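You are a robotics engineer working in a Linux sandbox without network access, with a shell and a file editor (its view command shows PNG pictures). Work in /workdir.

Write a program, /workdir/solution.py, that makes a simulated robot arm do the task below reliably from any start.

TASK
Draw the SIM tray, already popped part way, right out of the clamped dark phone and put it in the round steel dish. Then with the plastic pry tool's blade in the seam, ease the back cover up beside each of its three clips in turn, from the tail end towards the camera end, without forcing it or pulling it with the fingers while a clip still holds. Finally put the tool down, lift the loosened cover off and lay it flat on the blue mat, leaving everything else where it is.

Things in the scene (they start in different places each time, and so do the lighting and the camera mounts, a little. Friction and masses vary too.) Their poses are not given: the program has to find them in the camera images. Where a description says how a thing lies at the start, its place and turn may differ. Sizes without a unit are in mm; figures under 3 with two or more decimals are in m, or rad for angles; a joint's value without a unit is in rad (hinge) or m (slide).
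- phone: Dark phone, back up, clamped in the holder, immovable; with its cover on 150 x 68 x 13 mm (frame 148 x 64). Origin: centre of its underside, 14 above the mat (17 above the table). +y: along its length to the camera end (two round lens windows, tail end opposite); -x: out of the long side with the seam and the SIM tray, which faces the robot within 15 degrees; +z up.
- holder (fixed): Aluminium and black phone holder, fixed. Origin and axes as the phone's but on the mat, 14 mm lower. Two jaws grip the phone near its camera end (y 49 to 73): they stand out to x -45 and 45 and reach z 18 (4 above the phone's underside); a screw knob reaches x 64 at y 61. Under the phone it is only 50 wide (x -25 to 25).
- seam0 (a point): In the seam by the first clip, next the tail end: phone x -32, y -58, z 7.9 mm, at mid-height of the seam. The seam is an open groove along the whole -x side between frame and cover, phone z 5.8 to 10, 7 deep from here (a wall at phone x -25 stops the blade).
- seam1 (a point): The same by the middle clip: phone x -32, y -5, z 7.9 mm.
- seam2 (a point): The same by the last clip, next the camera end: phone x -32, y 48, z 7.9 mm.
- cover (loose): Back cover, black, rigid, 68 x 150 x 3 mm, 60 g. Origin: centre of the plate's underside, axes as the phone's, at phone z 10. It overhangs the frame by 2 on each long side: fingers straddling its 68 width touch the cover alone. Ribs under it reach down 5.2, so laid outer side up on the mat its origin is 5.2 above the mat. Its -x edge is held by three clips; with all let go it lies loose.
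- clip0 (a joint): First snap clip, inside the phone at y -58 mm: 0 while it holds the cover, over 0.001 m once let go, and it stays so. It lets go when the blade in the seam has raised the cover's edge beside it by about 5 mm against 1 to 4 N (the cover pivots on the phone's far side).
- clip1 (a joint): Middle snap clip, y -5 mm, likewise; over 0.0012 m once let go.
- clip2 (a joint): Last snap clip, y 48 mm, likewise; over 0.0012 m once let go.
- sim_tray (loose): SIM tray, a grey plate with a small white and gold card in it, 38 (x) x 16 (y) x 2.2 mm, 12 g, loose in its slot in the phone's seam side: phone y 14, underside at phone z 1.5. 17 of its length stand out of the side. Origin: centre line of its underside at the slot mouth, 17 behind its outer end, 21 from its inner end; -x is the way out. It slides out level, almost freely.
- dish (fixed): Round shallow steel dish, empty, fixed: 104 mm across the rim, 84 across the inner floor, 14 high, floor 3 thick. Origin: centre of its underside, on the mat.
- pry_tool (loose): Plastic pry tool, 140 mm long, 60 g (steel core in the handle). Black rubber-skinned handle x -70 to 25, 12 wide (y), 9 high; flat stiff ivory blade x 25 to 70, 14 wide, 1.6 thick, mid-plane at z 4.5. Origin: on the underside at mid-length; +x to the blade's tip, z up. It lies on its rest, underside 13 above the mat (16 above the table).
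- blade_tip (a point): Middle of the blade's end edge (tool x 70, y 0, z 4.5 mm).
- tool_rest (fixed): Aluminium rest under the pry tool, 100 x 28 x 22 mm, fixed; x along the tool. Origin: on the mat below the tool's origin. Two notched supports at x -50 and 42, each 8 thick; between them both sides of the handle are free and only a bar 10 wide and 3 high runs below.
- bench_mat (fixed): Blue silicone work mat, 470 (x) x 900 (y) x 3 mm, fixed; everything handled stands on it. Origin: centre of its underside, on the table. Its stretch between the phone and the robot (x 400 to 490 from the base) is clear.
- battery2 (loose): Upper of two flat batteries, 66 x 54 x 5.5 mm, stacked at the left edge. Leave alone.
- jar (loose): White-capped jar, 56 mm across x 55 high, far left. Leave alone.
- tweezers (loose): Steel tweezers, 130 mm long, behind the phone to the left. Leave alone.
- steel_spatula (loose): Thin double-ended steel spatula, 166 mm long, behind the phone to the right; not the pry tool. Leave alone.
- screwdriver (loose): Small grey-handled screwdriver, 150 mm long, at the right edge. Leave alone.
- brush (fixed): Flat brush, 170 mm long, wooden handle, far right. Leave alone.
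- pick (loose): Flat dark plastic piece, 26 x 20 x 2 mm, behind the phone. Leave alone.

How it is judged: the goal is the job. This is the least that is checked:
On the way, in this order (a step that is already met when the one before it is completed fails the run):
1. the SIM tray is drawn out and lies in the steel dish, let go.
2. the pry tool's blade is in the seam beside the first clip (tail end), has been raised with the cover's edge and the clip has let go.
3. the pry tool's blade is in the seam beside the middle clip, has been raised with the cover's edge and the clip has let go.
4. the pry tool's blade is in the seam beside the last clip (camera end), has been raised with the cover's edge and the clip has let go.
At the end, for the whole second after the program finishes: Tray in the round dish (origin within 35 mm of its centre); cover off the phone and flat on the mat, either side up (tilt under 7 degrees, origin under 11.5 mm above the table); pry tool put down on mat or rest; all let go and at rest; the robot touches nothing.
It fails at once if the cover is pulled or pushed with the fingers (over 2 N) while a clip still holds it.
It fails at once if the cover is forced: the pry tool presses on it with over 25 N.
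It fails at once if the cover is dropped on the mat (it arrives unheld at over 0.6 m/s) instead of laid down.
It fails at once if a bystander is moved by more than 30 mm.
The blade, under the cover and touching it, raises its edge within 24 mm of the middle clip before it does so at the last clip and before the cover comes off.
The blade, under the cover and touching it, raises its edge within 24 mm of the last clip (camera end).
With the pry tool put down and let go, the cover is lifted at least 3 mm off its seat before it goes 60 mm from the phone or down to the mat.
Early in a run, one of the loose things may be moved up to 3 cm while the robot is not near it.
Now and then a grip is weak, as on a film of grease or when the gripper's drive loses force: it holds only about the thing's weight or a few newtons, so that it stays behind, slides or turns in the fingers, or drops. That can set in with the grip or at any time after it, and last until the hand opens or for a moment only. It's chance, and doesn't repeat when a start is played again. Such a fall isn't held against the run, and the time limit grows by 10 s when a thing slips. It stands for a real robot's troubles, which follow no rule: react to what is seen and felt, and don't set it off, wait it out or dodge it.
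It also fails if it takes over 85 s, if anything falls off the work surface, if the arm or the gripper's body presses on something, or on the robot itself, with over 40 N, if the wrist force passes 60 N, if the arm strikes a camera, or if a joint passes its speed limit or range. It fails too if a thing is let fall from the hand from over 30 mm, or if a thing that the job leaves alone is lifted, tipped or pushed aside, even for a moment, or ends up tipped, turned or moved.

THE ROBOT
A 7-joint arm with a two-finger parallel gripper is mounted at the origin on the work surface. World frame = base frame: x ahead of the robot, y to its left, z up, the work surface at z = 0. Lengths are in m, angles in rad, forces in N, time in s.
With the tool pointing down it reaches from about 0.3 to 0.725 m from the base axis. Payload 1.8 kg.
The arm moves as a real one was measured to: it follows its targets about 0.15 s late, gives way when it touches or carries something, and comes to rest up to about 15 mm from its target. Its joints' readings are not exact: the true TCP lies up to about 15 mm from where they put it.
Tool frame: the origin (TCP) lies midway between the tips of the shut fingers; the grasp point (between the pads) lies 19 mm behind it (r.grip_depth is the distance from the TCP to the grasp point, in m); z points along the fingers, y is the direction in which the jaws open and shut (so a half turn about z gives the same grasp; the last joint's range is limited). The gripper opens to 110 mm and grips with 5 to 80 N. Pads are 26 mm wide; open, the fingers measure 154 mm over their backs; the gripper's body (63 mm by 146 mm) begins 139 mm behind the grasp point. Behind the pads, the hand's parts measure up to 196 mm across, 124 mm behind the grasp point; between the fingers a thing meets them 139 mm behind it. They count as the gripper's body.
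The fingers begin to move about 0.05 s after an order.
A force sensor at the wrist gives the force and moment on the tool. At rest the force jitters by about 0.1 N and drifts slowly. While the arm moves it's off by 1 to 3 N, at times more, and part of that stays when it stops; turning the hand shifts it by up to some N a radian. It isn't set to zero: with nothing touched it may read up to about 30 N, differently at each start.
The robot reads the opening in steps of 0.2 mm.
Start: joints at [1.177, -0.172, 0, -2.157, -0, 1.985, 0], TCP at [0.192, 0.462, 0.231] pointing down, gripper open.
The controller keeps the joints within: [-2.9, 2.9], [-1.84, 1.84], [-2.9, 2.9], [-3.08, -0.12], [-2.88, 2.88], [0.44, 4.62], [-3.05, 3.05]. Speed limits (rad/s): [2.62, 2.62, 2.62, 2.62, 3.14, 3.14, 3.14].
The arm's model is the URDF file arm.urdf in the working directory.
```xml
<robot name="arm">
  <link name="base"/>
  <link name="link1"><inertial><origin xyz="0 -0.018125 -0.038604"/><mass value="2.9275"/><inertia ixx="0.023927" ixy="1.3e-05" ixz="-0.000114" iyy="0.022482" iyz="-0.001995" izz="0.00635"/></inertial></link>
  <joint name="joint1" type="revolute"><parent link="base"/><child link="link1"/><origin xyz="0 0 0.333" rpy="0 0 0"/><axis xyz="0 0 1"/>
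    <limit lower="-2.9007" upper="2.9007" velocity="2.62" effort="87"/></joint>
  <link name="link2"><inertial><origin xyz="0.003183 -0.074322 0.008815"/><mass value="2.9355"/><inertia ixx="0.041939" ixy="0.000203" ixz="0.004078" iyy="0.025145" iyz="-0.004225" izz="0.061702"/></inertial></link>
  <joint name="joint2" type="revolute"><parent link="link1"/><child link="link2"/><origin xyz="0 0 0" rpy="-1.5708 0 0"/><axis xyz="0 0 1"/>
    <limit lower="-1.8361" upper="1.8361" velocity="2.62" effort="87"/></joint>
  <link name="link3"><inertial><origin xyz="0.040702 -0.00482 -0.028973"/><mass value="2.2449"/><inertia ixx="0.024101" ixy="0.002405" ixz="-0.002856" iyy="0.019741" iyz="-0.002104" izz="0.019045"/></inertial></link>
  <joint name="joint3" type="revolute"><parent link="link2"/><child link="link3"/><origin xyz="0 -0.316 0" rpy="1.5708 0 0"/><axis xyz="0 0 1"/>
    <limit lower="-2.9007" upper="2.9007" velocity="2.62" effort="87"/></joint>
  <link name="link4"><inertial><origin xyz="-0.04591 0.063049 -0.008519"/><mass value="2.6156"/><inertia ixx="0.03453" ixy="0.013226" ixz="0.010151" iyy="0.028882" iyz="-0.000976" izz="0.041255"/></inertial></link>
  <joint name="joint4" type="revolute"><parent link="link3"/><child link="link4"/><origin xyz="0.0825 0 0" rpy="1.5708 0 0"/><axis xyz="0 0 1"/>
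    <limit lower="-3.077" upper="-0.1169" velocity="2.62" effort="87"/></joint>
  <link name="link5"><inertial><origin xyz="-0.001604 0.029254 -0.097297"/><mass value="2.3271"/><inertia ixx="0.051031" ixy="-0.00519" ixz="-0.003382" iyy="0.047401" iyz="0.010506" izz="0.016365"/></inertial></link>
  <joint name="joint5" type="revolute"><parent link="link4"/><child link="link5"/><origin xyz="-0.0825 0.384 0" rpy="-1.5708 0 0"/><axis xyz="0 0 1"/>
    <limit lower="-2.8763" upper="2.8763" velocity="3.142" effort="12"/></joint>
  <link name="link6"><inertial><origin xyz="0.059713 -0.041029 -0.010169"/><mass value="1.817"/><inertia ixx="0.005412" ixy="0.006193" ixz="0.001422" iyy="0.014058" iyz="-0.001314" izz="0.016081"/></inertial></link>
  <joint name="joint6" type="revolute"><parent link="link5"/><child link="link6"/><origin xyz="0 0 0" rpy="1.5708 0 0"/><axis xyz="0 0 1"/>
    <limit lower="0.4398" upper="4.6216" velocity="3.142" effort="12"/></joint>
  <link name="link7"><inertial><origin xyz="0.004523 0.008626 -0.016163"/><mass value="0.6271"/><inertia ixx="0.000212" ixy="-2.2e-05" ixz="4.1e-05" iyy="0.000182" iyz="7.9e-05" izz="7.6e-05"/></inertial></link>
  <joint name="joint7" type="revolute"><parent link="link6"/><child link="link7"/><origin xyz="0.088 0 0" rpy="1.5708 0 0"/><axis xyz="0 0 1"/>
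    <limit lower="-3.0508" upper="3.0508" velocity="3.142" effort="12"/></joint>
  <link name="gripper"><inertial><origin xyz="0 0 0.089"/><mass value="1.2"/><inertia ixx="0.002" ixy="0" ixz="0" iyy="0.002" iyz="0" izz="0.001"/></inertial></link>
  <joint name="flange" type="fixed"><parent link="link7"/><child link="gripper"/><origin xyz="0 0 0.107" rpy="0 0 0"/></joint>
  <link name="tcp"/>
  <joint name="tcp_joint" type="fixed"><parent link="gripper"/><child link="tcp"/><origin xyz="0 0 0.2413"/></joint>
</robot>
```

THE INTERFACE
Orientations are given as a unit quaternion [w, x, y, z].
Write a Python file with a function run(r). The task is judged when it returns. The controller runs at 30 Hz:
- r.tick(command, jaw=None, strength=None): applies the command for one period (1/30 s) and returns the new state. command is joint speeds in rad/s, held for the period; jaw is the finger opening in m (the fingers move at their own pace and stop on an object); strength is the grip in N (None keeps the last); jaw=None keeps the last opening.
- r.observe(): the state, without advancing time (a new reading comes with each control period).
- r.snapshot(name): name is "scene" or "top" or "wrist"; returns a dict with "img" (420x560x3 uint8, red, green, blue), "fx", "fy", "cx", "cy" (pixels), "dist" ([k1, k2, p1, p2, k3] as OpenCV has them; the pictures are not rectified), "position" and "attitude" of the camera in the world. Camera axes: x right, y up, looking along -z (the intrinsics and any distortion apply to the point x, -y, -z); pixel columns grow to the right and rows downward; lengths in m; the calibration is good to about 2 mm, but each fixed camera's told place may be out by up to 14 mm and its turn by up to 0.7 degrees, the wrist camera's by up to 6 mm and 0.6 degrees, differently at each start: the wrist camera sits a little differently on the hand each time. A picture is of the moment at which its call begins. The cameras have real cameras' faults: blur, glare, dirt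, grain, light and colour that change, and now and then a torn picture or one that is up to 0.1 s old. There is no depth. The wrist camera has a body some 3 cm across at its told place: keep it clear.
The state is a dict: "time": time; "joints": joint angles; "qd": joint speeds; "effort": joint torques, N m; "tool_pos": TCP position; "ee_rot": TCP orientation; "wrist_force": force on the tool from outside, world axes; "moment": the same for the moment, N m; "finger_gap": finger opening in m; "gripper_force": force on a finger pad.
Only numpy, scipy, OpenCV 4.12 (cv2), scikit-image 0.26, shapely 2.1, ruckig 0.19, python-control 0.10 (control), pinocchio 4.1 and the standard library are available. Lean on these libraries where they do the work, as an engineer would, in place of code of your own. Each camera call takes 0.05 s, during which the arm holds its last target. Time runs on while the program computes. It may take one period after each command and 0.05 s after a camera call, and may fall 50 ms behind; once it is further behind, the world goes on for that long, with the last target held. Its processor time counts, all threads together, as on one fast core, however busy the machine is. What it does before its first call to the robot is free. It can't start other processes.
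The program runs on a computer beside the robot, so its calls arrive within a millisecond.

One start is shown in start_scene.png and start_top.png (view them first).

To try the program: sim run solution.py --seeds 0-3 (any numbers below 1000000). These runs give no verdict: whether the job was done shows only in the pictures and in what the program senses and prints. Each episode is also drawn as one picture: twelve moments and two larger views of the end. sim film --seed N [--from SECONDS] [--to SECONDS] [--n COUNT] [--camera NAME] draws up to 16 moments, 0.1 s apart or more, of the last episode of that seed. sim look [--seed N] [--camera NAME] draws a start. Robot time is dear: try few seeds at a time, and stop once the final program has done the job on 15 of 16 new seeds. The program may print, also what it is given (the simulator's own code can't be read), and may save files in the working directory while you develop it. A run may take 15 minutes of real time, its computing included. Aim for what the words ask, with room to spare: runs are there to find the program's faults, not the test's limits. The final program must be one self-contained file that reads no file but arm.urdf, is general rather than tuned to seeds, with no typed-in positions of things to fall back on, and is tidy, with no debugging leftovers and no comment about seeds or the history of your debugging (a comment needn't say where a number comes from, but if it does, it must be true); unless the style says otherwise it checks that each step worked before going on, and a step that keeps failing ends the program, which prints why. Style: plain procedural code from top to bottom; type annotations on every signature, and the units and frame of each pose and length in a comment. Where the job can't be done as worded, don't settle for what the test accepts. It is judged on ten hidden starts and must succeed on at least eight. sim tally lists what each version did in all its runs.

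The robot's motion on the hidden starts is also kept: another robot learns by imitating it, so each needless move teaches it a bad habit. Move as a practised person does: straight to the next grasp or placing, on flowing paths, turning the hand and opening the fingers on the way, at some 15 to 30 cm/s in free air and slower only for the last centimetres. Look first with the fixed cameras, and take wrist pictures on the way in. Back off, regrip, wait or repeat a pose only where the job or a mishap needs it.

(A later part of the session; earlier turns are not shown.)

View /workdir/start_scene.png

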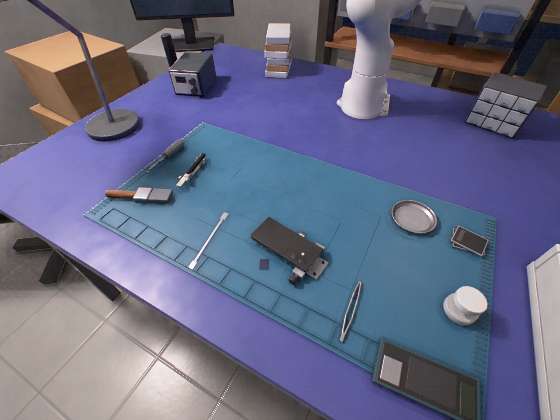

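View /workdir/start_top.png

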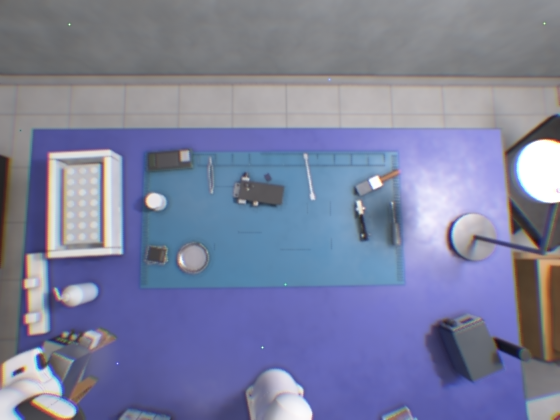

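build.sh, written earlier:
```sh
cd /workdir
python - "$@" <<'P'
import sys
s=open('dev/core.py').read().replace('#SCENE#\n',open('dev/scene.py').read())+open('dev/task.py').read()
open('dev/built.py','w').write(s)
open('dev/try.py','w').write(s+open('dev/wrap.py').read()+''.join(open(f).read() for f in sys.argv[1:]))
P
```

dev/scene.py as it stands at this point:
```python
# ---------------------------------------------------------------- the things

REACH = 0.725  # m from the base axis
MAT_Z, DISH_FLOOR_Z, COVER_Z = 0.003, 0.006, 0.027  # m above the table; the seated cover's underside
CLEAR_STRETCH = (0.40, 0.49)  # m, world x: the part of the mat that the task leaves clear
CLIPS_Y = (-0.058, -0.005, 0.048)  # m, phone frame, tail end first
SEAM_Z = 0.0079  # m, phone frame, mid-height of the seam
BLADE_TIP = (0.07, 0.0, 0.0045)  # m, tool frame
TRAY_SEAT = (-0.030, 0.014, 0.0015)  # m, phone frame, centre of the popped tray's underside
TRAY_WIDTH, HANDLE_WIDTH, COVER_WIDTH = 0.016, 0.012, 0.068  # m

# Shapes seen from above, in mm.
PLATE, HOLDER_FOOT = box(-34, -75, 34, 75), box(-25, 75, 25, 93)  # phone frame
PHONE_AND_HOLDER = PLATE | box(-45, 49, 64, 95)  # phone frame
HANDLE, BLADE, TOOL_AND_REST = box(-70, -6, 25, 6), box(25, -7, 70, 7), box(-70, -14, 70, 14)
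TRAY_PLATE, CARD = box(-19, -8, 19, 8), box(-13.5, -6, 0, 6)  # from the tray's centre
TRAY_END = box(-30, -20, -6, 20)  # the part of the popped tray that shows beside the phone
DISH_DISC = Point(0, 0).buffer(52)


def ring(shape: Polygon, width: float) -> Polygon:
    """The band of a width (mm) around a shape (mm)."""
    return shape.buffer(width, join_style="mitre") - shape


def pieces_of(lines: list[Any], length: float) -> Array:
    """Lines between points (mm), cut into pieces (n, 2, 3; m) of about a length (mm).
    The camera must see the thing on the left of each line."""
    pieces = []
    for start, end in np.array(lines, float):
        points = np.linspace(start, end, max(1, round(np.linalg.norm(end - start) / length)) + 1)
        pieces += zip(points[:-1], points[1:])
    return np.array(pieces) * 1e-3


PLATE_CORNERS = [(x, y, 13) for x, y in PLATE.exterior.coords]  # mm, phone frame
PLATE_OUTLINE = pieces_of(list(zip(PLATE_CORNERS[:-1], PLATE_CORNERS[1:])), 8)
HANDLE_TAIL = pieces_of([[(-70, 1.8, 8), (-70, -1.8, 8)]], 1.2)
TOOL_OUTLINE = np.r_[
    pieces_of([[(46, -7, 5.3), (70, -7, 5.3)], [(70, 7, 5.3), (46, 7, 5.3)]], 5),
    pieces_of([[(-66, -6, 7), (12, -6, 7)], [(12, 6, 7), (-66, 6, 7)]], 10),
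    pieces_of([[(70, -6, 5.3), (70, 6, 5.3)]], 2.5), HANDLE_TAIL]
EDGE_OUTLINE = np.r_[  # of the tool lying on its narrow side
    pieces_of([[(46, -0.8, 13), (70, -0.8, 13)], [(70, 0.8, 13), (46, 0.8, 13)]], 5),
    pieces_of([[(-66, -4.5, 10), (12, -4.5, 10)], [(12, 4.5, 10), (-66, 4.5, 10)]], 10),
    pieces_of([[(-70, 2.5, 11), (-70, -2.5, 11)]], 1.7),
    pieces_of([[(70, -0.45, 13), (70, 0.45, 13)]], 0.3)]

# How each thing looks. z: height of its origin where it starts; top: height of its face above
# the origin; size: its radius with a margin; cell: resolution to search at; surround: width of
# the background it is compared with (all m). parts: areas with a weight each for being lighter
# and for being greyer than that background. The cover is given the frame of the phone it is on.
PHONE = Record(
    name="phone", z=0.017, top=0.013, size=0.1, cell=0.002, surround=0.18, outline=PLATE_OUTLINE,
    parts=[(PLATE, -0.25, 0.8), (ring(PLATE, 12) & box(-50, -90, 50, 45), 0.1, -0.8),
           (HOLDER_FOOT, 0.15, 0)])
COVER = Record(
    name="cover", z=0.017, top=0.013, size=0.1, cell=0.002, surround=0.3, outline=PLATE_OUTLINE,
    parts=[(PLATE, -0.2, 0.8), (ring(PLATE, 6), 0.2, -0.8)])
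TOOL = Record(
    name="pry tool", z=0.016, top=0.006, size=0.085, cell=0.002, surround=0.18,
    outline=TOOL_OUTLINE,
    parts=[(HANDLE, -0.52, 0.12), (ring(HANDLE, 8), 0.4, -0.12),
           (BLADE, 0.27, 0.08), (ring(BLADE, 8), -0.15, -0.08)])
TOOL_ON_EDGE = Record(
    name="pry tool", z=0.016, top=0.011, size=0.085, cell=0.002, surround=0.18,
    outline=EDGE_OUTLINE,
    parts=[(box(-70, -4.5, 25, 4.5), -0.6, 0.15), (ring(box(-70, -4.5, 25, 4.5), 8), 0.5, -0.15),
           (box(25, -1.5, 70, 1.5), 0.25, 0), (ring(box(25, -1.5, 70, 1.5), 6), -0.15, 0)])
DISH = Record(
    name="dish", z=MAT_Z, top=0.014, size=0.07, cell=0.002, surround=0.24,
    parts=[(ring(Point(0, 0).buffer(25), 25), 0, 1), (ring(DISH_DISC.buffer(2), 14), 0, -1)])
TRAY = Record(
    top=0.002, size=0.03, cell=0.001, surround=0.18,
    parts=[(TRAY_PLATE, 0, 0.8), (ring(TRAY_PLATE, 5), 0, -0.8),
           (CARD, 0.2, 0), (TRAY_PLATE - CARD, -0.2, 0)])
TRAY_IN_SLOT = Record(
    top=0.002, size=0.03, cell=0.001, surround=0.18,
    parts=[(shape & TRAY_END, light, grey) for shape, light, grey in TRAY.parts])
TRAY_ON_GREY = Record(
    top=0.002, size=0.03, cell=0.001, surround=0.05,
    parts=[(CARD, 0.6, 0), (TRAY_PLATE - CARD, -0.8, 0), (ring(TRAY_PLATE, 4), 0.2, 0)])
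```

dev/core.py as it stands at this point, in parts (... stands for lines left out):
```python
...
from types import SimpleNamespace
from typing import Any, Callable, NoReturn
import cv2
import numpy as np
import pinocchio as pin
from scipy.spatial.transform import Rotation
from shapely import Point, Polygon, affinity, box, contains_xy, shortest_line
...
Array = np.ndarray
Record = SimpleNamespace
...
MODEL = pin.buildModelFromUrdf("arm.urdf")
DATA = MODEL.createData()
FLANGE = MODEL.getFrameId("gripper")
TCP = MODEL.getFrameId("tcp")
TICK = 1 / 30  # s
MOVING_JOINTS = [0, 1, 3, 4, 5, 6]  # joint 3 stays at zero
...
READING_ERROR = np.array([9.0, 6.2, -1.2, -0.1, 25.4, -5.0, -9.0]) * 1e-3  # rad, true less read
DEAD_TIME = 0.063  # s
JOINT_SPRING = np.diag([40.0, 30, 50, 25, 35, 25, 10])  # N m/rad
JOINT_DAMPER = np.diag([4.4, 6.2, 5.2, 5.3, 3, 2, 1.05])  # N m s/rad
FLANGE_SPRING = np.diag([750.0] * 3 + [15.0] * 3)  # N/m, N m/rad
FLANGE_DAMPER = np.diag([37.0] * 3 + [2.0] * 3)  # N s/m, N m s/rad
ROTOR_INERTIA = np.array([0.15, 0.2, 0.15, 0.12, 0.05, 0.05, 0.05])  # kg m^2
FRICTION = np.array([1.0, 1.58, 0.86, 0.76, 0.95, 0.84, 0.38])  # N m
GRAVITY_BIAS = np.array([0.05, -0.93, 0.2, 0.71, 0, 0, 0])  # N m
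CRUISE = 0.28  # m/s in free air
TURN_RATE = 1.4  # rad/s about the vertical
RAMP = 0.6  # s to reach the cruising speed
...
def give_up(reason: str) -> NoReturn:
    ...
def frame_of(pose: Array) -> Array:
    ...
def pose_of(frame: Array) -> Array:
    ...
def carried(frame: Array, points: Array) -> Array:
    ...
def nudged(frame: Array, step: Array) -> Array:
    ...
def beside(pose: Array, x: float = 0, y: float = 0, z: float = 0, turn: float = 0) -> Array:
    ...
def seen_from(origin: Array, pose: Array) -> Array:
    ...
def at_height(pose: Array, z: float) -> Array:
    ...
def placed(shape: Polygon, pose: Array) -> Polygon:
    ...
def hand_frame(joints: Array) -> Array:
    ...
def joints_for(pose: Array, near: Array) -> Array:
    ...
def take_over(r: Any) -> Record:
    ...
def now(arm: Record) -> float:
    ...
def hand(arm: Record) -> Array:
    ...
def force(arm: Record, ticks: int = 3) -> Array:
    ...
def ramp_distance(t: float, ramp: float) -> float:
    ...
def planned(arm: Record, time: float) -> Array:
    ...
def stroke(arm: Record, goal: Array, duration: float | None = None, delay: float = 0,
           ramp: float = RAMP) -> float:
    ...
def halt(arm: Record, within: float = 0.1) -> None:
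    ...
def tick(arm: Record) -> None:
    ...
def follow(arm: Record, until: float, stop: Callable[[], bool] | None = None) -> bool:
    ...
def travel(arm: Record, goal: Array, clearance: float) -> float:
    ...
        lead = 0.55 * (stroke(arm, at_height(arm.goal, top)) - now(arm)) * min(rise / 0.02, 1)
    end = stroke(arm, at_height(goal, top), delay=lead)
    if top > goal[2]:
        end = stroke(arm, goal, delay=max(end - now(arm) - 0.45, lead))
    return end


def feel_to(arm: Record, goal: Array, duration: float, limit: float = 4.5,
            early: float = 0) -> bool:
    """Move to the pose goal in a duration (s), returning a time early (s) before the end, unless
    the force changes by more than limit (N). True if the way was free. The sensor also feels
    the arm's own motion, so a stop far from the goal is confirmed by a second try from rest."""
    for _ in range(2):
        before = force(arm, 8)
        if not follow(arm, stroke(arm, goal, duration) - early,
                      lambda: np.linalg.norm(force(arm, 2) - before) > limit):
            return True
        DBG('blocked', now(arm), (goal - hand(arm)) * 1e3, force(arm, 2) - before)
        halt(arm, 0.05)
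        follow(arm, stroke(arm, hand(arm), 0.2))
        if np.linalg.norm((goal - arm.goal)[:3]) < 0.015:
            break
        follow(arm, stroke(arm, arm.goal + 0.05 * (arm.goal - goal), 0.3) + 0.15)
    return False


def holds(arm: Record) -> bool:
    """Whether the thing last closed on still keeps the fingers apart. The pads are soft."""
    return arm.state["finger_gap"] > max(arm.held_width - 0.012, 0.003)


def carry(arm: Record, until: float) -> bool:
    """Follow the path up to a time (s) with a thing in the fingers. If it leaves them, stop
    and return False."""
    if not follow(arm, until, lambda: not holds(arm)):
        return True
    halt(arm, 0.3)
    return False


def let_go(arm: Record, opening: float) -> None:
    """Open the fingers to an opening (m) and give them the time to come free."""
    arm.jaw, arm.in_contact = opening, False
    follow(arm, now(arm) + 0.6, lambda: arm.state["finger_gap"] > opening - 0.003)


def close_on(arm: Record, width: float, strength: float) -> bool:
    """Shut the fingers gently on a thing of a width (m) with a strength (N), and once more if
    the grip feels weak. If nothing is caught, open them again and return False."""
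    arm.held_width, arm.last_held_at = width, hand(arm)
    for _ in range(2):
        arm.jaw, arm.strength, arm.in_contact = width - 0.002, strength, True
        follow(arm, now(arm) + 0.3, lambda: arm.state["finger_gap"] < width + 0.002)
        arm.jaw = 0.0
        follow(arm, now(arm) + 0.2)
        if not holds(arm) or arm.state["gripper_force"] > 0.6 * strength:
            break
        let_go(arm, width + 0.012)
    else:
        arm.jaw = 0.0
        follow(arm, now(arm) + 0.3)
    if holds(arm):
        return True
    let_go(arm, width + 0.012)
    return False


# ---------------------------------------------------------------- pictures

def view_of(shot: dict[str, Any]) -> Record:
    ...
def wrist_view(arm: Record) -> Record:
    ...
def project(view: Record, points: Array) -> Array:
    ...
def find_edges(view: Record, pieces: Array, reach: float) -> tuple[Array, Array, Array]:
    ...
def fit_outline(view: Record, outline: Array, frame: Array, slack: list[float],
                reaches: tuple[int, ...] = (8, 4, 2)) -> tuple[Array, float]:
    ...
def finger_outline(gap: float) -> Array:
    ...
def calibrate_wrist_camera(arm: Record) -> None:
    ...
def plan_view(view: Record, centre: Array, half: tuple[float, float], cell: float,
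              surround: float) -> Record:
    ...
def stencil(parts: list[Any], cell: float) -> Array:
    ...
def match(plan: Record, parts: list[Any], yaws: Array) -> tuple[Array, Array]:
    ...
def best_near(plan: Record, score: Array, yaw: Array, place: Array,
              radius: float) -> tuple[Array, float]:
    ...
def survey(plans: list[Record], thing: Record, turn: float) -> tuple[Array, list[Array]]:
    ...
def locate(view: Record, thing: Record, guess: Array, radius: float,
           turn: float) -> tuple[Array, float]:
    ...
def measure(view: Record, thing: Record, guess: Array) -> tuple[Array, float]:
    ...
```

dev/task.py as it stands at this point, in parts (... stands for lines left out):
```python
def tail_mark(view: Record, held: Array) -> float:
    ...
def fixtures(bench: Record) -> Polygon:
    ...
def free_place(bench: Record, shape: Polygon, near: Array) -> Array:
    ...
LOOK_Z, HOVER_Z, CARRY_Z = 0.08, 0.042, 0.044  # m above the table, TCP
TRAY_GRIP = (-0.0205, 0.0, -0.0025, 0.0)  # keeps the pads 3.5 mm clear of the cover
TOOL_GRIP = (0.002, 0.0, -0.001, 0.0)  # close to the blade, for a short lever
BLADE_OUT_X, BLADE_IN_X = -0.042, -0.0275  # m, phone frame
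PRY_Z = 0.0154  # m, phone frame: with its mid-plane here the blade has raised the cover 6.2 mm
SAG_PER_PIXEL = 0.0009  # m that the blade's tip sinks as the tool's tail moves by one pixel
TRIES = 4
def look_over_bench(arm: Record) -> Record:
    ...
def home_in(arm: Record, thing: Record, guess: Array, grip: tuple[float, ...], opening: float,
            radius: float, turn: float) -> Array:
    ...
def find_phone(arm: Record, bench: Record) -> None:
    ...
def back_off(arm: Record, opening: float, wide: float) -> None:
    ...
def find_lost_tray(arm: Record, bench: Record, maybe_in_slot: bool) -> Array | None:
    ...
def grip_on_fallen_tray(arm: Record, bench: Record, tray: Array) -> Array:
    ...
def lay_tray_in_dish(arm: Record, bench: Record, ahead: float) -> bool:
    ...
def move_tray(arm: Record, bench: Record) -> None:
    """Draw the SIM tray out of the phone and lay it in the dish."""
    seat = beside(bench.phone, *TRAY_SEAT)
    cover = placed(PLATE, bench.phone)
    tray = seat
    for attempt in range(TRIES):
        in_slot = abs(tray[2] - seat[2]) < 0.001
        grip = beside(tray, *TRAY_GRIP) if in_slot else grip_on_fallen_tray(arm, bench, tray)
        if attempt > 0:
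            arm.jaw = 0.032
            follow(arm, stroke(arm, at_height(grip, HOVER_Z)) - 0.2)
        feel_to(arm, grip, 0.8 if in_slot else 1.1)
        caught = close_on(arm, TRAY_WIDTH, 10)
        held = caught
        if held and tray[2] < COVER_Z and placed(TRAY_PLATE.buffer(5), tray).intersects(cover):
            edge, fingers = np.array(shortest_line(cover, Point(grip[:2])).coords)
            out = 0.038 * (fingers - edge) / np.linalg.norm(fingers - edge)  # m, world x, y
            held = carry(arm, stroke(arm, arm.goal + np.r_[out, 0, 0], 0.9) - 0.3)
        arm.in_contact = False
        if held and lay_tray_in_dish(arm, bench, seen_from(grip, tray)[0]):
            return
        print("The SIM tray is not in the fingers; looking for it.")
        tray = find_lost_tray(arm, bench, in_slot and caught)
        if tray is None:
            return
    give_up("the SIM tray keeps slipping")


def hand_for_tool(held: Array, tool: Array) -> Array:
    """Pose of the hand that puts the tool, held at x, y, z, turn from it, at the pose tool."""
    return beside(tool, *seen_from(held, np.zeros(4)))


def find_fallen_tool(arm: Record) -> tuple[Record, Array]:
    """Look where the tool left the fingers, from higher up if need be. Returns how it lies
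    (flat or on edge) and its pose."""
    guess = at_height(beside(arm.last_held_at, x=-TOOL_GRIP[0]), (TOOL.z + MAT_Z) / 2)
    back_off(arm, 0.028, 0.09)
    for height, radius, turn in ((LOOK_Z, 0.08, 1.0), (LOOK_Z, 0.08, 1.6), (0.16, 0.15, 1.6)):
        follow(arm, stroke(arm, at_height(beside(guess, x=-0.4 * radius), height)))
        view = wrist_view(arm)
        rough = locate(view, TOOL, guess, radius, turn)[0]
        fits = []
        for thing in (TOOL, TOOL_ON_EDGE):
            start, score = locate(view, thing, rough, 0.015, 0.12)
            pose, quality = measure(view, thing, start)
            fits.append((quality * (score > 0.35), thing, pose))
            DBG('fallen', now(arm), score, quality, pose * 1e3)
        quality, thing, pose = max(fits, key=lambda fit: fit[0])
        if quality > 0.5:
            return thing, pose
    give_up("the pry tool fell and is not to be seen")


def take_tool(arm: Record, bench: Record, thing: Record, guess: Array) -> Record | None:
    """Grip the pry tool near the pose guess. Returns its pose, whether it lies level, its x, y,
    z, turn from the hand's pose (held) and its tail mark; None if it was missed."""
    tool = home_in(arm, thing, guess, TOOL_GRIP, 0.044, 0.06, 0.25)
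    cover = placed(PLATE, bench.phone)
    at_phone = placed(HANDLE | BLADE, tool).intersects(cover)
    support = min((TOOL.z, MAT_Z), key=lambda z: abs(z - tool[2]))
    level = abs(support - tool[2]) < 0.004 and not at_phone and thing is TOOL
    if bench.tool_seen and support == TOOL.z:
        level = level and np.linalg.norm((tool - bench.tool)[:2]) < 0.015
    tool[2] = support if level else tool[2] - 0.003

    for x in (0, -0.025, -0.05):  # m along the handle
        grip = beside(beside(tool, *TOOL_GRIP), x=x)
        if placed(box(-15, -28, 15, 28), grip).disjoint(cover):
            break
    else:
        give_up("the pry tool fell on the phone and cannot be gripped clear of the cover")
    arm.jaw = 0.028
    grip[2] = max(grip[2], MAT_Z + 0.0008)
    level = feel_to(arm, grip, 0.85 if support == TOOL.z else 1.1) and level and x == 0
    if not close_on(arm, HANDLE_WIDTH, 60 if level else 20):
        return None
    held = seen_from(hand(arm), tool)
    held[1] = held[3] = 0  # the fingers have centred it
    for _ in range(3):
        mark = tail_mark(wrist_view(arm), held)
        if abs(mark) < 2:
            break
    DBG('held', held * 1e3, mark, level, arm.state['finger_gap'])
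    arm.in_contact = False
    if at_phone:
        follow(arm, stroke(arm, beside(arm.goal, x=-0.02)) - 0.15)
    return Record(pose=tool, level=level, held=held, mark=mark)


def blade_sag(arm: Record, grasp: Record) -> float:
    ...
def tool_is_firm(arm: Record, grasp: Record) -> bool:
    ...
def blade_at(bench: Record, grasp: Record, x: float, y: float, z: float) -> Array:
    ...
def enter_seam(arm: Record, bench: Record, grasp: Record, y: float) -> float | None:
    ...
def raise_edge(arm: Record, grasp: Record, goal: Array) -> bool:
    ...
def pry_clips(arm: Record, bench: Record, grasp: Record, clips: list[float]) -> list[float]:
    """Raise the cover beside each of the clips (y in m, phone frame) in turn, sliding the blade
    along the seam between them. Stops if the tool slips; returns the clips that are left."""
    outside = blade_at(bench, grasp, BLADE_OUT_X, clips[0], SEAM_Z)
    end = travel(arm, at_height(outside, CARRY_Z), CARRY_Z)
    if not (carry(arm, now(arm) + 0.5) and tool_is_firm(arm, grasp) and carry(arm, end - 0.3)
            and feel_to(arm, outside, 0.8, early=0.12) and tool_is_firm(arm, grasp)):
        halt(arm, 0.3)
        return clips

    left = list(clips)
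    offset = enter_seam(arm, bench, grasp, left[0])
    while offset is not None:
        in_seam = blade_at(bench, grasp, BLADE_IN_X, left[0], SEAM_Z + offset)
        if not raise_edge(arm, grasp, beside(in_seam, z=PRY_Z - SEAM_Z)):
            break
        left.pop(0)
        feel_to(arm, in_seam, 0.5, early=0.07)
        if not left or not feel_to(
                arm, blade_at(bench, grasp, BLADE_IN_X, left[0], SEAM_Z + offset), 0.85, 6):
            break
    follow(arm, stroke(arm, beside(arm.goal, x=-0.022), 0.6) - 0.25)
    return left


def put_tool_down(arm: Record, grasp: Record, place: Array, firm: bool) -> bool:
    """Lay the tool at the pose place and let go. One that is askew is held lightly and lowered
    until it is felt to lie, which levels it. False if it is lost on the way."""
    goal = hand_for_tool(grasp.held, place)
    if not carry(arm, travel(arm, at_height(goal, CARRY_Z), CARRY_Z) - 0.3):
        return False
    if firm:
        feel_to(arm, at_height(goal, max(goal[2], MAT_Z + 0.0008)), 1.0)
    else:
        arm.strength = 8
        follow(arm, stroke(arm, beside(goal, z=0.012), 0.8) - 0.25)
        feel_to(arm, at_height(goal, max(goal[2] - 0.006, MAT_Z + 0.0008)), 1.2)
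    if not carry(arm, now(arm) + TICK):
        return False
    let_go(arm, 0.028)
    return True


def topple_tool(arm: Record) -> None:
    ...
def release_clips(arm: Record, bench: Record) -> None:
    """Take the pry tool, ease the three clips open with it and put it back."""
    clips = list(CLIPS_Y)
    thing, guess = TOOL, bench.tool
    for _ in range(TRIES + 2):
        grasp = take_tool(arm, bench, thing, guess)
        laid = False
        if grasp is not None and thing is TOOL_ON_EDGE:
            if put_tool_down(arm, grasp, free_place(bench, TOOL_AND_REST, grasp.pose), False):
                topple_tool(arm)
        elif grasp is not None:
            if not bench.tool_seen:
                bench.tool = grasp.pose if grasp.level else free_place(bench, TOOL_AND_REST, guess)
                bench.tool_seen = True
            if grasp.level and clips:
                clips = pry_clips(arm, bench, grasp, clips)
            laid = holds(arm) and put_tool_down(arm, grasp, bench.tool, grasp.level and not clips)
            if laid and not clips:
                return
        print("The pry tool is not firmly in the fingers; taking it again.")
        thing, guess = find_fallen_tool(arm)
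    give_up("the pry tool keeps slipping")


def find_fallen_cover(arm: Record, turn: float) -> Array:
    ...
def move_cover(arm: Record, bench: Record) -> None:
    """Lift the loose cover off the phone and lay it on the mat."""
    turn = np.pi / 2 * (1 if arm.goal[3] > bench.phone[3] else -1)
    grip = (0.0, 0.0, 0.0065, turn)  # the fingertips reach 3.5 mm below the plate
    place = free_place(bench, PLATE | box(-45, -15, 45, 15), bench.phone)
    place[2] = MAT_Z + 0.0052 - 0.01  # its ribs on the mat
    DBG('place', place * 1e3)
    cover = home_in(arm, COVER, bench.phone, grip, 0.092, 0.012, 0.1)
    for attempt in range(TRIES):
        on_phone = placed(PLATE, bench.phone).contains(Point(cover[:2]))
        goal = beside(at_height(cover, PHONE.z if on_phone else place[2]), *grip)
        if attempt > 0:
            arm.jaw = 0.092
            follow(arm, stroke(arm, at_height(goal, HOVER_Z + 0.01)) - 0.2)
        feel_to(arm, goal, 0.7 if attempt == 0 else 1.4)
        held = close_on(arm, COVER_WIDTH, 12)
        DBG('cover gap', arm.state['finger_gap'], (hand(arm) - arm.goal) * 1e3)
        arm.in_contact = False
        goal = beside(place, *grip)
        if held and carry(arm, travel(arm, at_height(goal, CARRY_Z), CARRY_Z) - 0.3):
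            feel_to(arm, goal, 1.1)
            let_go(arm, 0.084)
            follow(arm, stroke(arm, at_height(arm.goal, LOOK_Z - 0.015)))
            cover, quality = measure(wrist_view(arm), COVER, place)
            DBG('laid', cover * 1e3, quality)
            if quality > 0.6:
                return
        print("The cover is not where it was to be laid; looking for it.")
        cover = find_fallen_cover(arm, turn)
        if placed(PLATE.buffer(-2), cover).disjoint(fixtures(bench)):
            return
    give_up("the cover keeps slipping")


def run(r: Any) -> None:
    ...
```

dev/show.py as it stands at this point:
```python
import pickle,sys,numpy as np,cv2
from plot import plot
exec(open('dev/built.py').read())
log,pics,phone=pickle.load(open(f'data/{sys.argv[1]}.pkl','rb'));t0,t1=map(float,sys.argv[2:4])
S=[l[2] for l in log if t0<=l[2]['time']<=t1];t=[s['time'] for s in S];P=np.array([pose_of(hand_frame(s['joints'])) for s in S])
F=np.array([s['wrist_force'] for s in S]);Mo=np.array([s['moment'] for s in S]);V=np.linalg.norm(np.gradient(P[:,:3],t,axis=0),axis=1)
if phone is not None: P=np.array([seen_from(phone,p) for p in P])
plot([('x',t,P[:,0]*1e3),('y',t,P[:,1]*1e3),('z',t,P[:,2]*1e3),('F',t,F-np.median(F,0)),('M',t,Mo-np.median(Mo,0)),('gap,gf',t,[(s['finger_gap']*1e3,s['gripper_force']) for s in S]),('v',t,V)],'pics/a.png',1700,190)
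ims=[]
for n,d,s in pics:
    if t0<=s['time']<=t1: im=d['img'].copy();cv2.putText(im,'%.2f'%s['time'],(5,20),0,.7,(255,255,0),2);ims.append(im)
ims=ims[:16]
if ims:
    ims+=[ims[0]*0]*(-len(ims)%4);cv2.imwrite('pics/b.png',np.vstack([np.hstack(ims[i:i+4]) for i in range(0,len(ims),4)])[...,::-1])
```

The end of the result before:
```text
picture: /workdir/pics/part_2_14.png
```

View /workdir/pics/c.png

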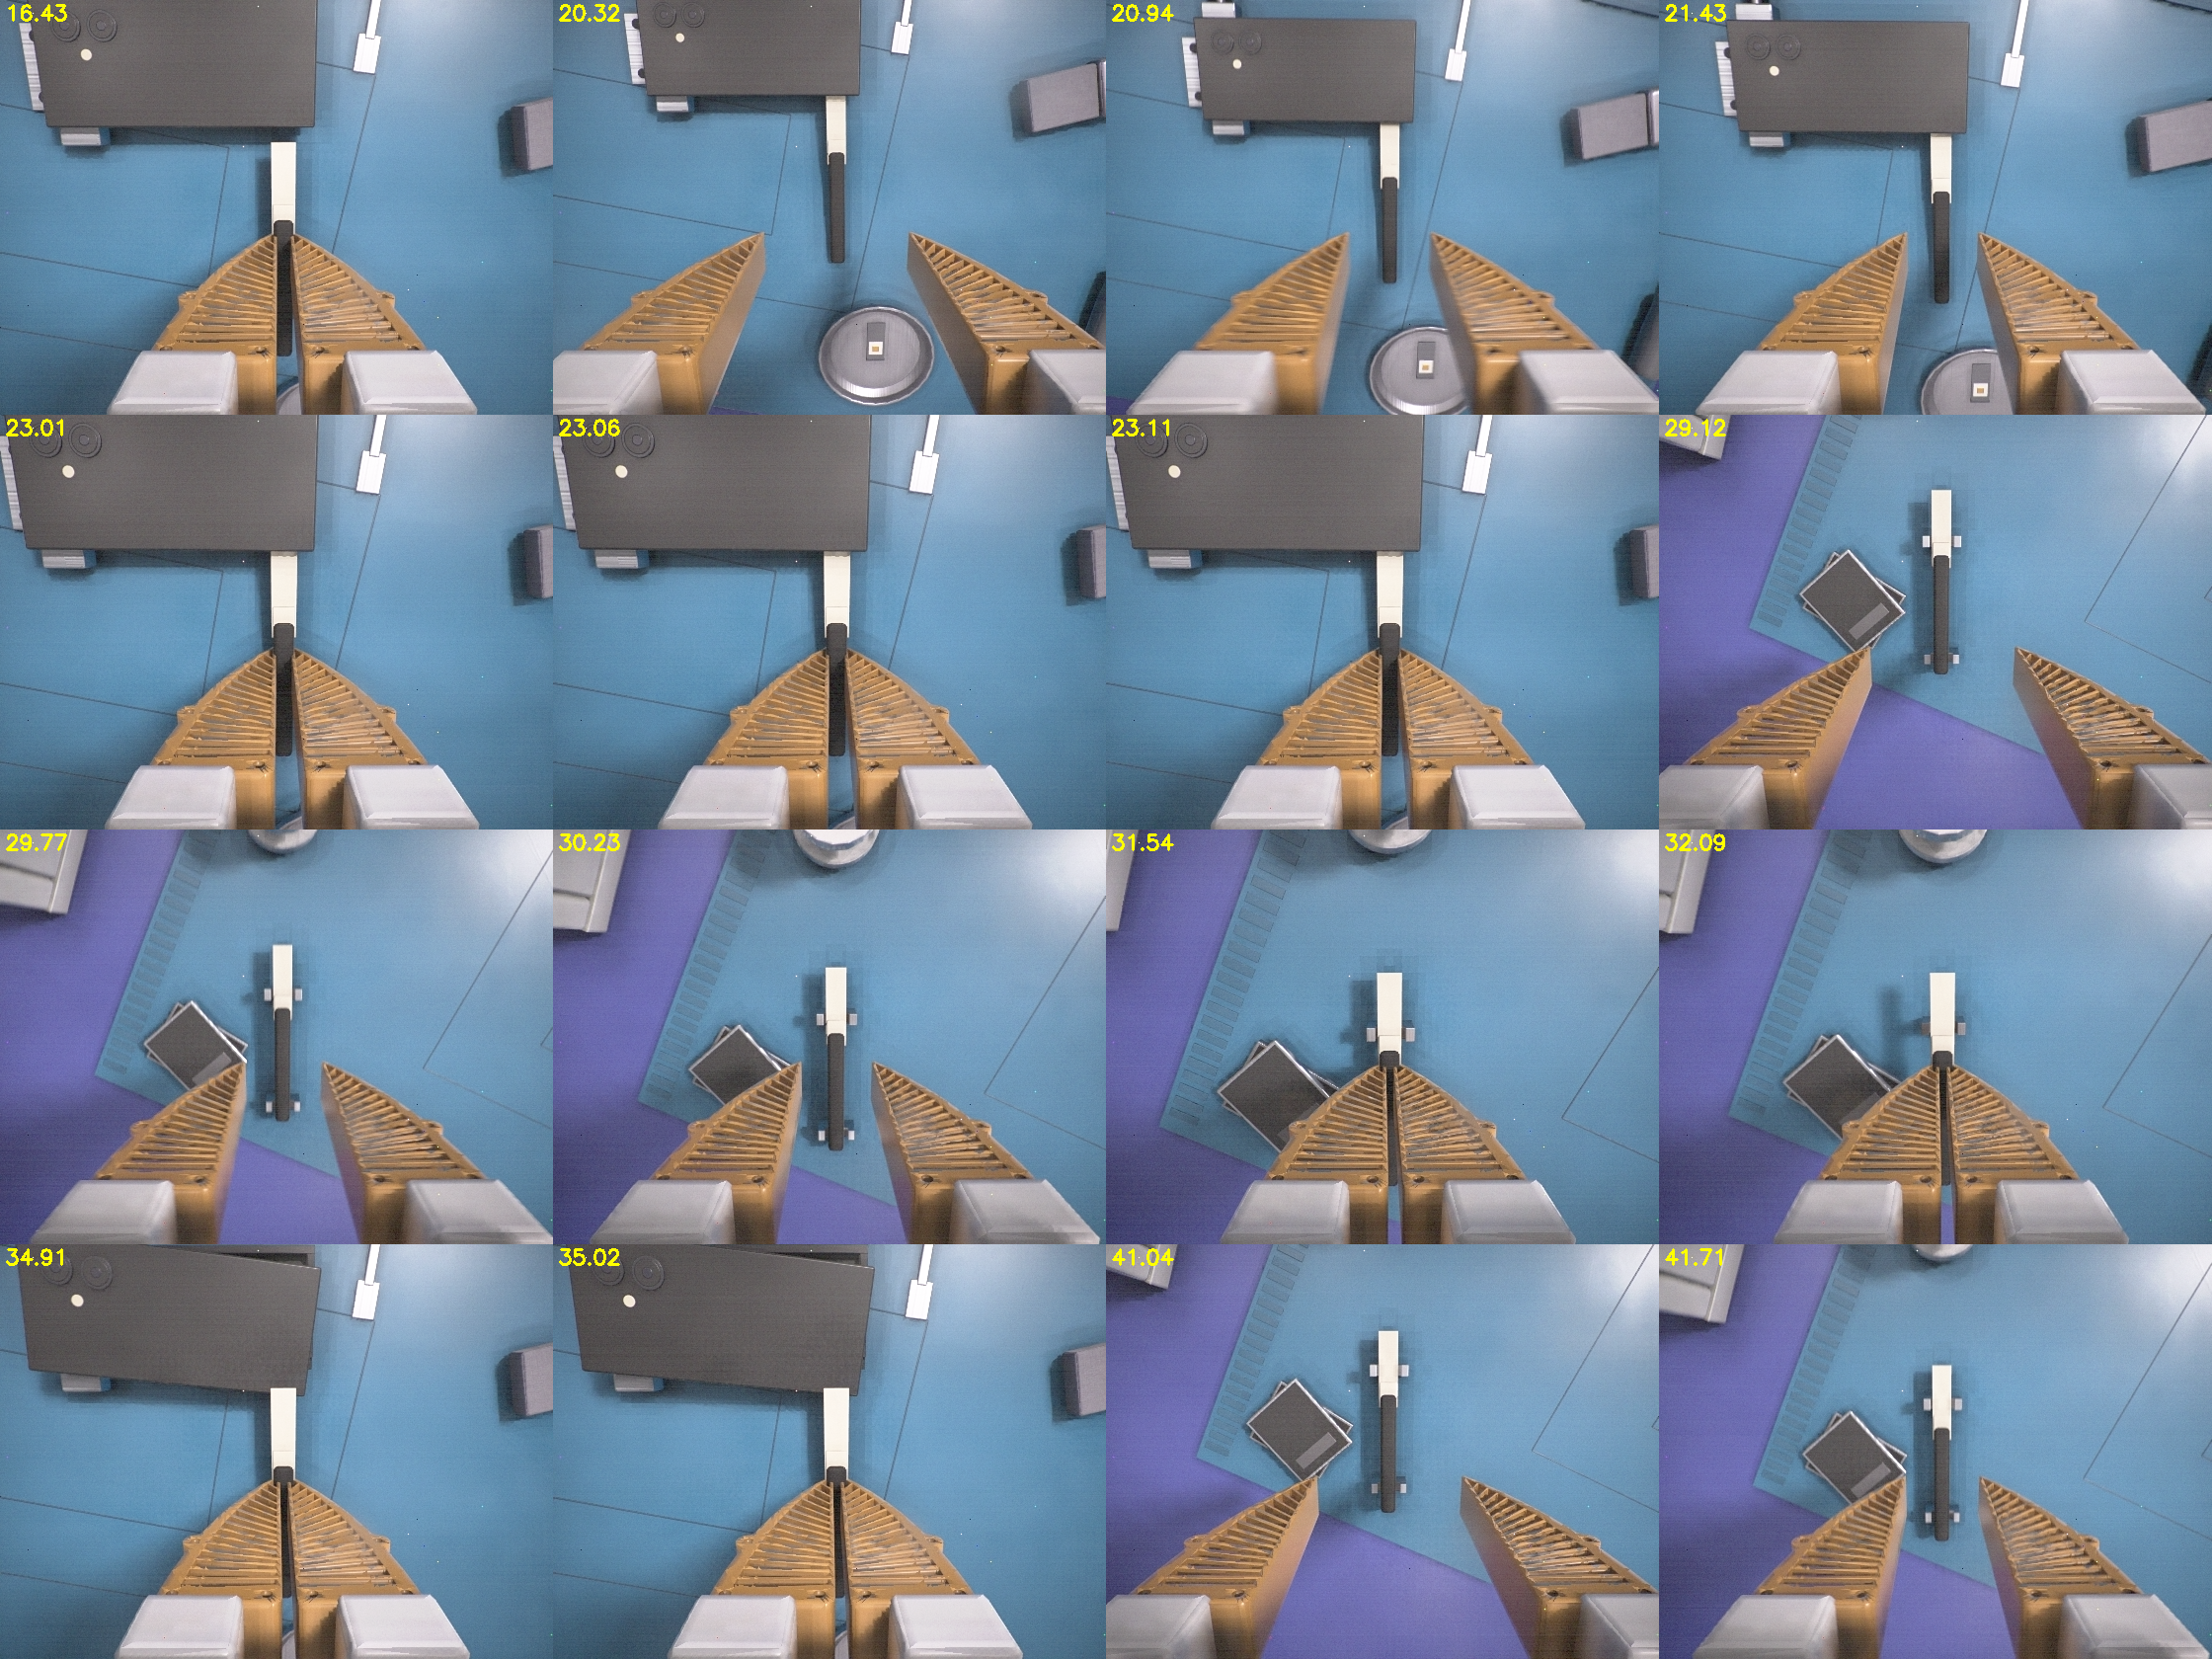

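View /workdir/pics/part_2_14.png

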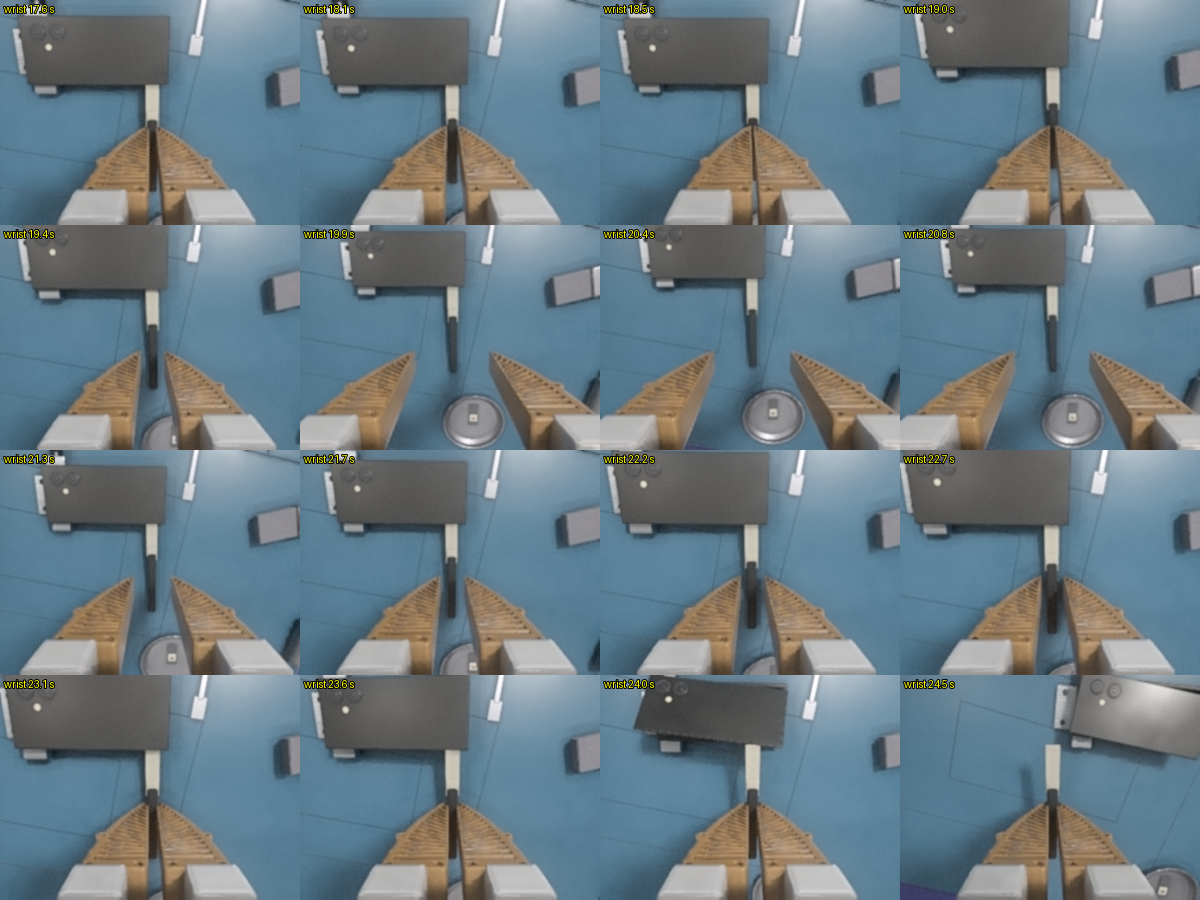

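```bash
cd /workdir/dev; python - <<'E'
from ed import Ed
import inspect; print(inspect.getsource(Ed))
s=Ed('scene.py')
s.rep('''EDGE_OUTLINE = np.r_[''','''LEANING_OUTLINE = Rotation.from_euler("y", -0.12).apply(  # tail on the mat, tip under the cover
    TOOL_OUTLINE[TOOL_OUTLINE[:, :, 0].max(axis=1) < 0.062].reshape(-1, 3)).reshape(-1, 2, 3)
EDGE_OUTLINE = np.r_[''')
s.rep('''TOOL_ON_EDGE = Record(''','''TOOL_IN_SEAM = Record(**vars(TOOL) | {"outline": LEANING_OUTLINE})
TOOL_ON_EDGE = Record(''')
c=Ed('core.py')
c.between('def feel_to(','def let_go(','''def holds(arm: Record) -> bool:
    """Whether the thing last closed on still keeps the fingers apart. The pads are soft."""
    return arm.state["finger_gap"] > max(arm.held_width - 0.012, 0.003)


def lost(arm: Record) -> bool:
    """Whether the fingers are meant to hold a thing and it has left them."""
    return arm.jaw == 0 and not holds(arm)


def feel_to(arm: Record, goal: Array, duration: float, limit: float = 4.5,
            early: float = 0) -> bool:
    """Move to the pose goal in a duration (s), returning a time early (s) before the end, unless
    the force changes by more than limit (N) or the load is lost. True if the way was free. The
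    sensor also feels the arm's own motion, so a stop far from the goal gets a second try."""
    for _ in range(2):
        before = force(arm, 8)
        if not follow(arm, stroke(arm, goal, duration) - early,
                      lambda: lost(arm) or np.linalg.norm(force(arm, 2) - before) > limit):
            return True
        DBG('blocked', now(arm), (goal - hand(arm)) * 1e3, force(arm, 2) - before)
        halt(arm, 0.05)
        follow(arm, stroke(arm, hand(arm), 0.2))
        if lost(arm) or np.linalg.norm((goal - arm.goal)[:3]) < 0.015:
            break
        follow(arm, stroke(arm, arm.goal + 0.05 * (arm.goal - goal), 0.3) + 0.15)
    return False


def carry(arm: Record, until: float) -> bool:
    """Follow the path up to a time (s) with a thing in the fingers. If it leaves them, stop
    and return False."""
    if not follow(arm, until, lambda: lost(arm)):
        return True
    halt(arm, 0.3)
    return False


''')
t=Ed('task.py')
t.between('def find_fallen_tool(','        fits = []','''def near_phone(bench: Record, tool: Array) -> bool:
    """Whether any of the tool, at a pose, may be under or on the cover."""
    return placed(HANDLE | BLADE, tool).distance(placed(PLATE, bench.phone)) < 0.015


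def find_fallen_tool(arm: Record, bench: Record) -> tuple[Record, Array]:
    """Look where the tool left the fingers, from higher up if need be. Returns how it lies
    (flat, leaning in the seam or on edge) and its pose."""
    guess = at_height(beside(arm.last_held_at, x=-TOOL_GRIP[0]), (TOOL.z + MAT_Z) / 2)
    back_off(arm, 0.028, 0.09)
    for height, radius, turn in ((LOOK_Z, 0.08, 1.0), (LOOK_Z, 0.08, 1.6), (0.16, 0.15, 1.6)):
        follow(arm, stroke(arm, at_height(beside(guess, x=-0.4 * radius), height)))
        view = wrist_view(arm)
        rough = locate(view, TOOL, guess, radius, turn)[0]
''')
t.rep("for thing in (TOOL, TOOL_ON_EDGE):","for thing in (TOOL, TOOL_ON_EDGE, TOOL_IN_SEAM)[:2 + near_phone(bench, rough)]:")
t.rep("find_fallen_tool(arm)\n","find_fallen_tool(arm, bench)\n")
t.rep('''    cover = placed(PLATE, bench.phone)
    at_phone = placed(HANDLE | BLADE, tool).intersects(cover)
''','''    at_phone = thing is TOOL_IN_SEAM or near_phone(bench, tool)
''')
t.rep("tool[2] = support if level else tool[2] - 0.003","tool[2] = support if level else max(tool[2] - 0.003, MAT_Z)")
t.rep("if placed(box(-15, -28, 15, 28), grip).disjoint(cover):","if placed(box(-15, -28, 15, 28), grip).disjoint(placed(PLATE, bench.phone)):")
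t.rep("follow(arm, stroke(arm, beside(arm.goal, x=-0.02)) - 0.15)","follow(arm, stroke(arm, beside(arm.goal, x=-0.03)) - 0.15)")
t.rep("    follow(arm, stroke(arm, beside(arm.goal, x=-0.022), 0.6) - 0.25)\n","    if holds(arm):\n        follow(arm, stroke(arm, beside(arm.goal, x=-0.022), 0.6) - 0.25)\n")
t.rep("max(goal[2] - 0.006, MAT_Z + 0.0008)","max(goal[2] - 0.008, MAT_Z + 0.0008)")
t.rep('''            feel_to(arm, goal, 1.1)
            let_go(arm, 0.084)
''','''            feel_to(arm, goal, 1.1)
        if held and holds(arm):
            let_go(arm, 0.084)
''')
E
cd ..; bash dev/build.sh; cat > dev/t14.py <<'E'
import pickle,numpy as np
exec(open('dev/built.py').read())
np.set_printoptions(precision=1,suppress=True)
log,pics,phone=pickle.load(open('data/r_14.pkl','rb'))
class R:
    def __init__(s,p): s.p=p
    def observe(s): return s.p[2]
    def snapshot(s,n): return s.p[1]
W=[p for p in pics if p[0]=='wrist']
arm=take_over(R(W[0])); calibrate_wrist_camera(arm)
print('true tip if fully in', beside(phone,-0.0275-0.0695,-0.058)*1e3)
g=np.array([0.578,-0.162,0.0095,0.2])
for p in W:
    if 20<p[2]['time']<22:
        arm.r=R(p); v=wrist_view(arm)
        for th in (TOOL,TOOL_IN_SEAM):
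            st,sc=locate(v,th,g,0.03,0.2); po,q=measure(v,th,st); po2,q2=measure(v,th,po); print(round(p[2]['time'],2),st*1e3,round(sc,2),po*1e3,round(q,2),po2*1e3,round(q2,2))
E
python dev/t14.py
```

```text
class Ed:
    def __init__(s,f): s.f='/workdir/dev/'+f; s.s=open(s.f).read()
    def rep(s,a,b,n=1):
        assert s.s.count(a)==n,(a,s.s.count(a)); s.s=s.s.replace(a,b); s.save()
    def between(s,a,b,new):
        i=s.s.index(a); j=s.s.index(b,i) if b else len(s.s); s.s=s.s[:i]+new+s.s[j:]; s.save()
    def save(s): open(s.f,'w').write(s.s)

true tip if fully in [ 586.1 -159.1   17.   197.2]
20.32 [ 580.  -162.     9.5  200. ] 0.72 [ 579.9 -161.8    3.2  216.2] 0.85 [ 580.4 -162.2   -7.5  204.8] 0.76
20.32 [ 580.  -162.     9.5  200. ] 0.72 [ 584.6 -160.8   10.2  213.2] 0.96 [ 585.3 -160.6   11.8  213.1] 1.0
20.94 [ 580.  -162.     9.5  200. ] 0.72 [ 576.8 -162.5   11.4  211.7] 0.91 [ 576.9 -162.5   12.3  211.7] 0.88
20.94 [ 580.  -162.     9.5  200. ] 0.72 [ 584.2 -160.9    9.5  213.6] 0.96 [ 584.8 -160.8   10.6  213.6] 0.96
21.43 [ 580.  -162.     9.5  200. ] 0.69 [ 577.5 -162.2   -1.2  219.7] 0.82 [ 577.1 -163.1  -10.4  205.7] 0.74
21.43 [ 580.  -162.     9.5  200. ] 0.69 [ 583.7 -161.     9.6  215.2] 1.0 [ 584.4 -160.9   10.8  214.9] 1.0
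```

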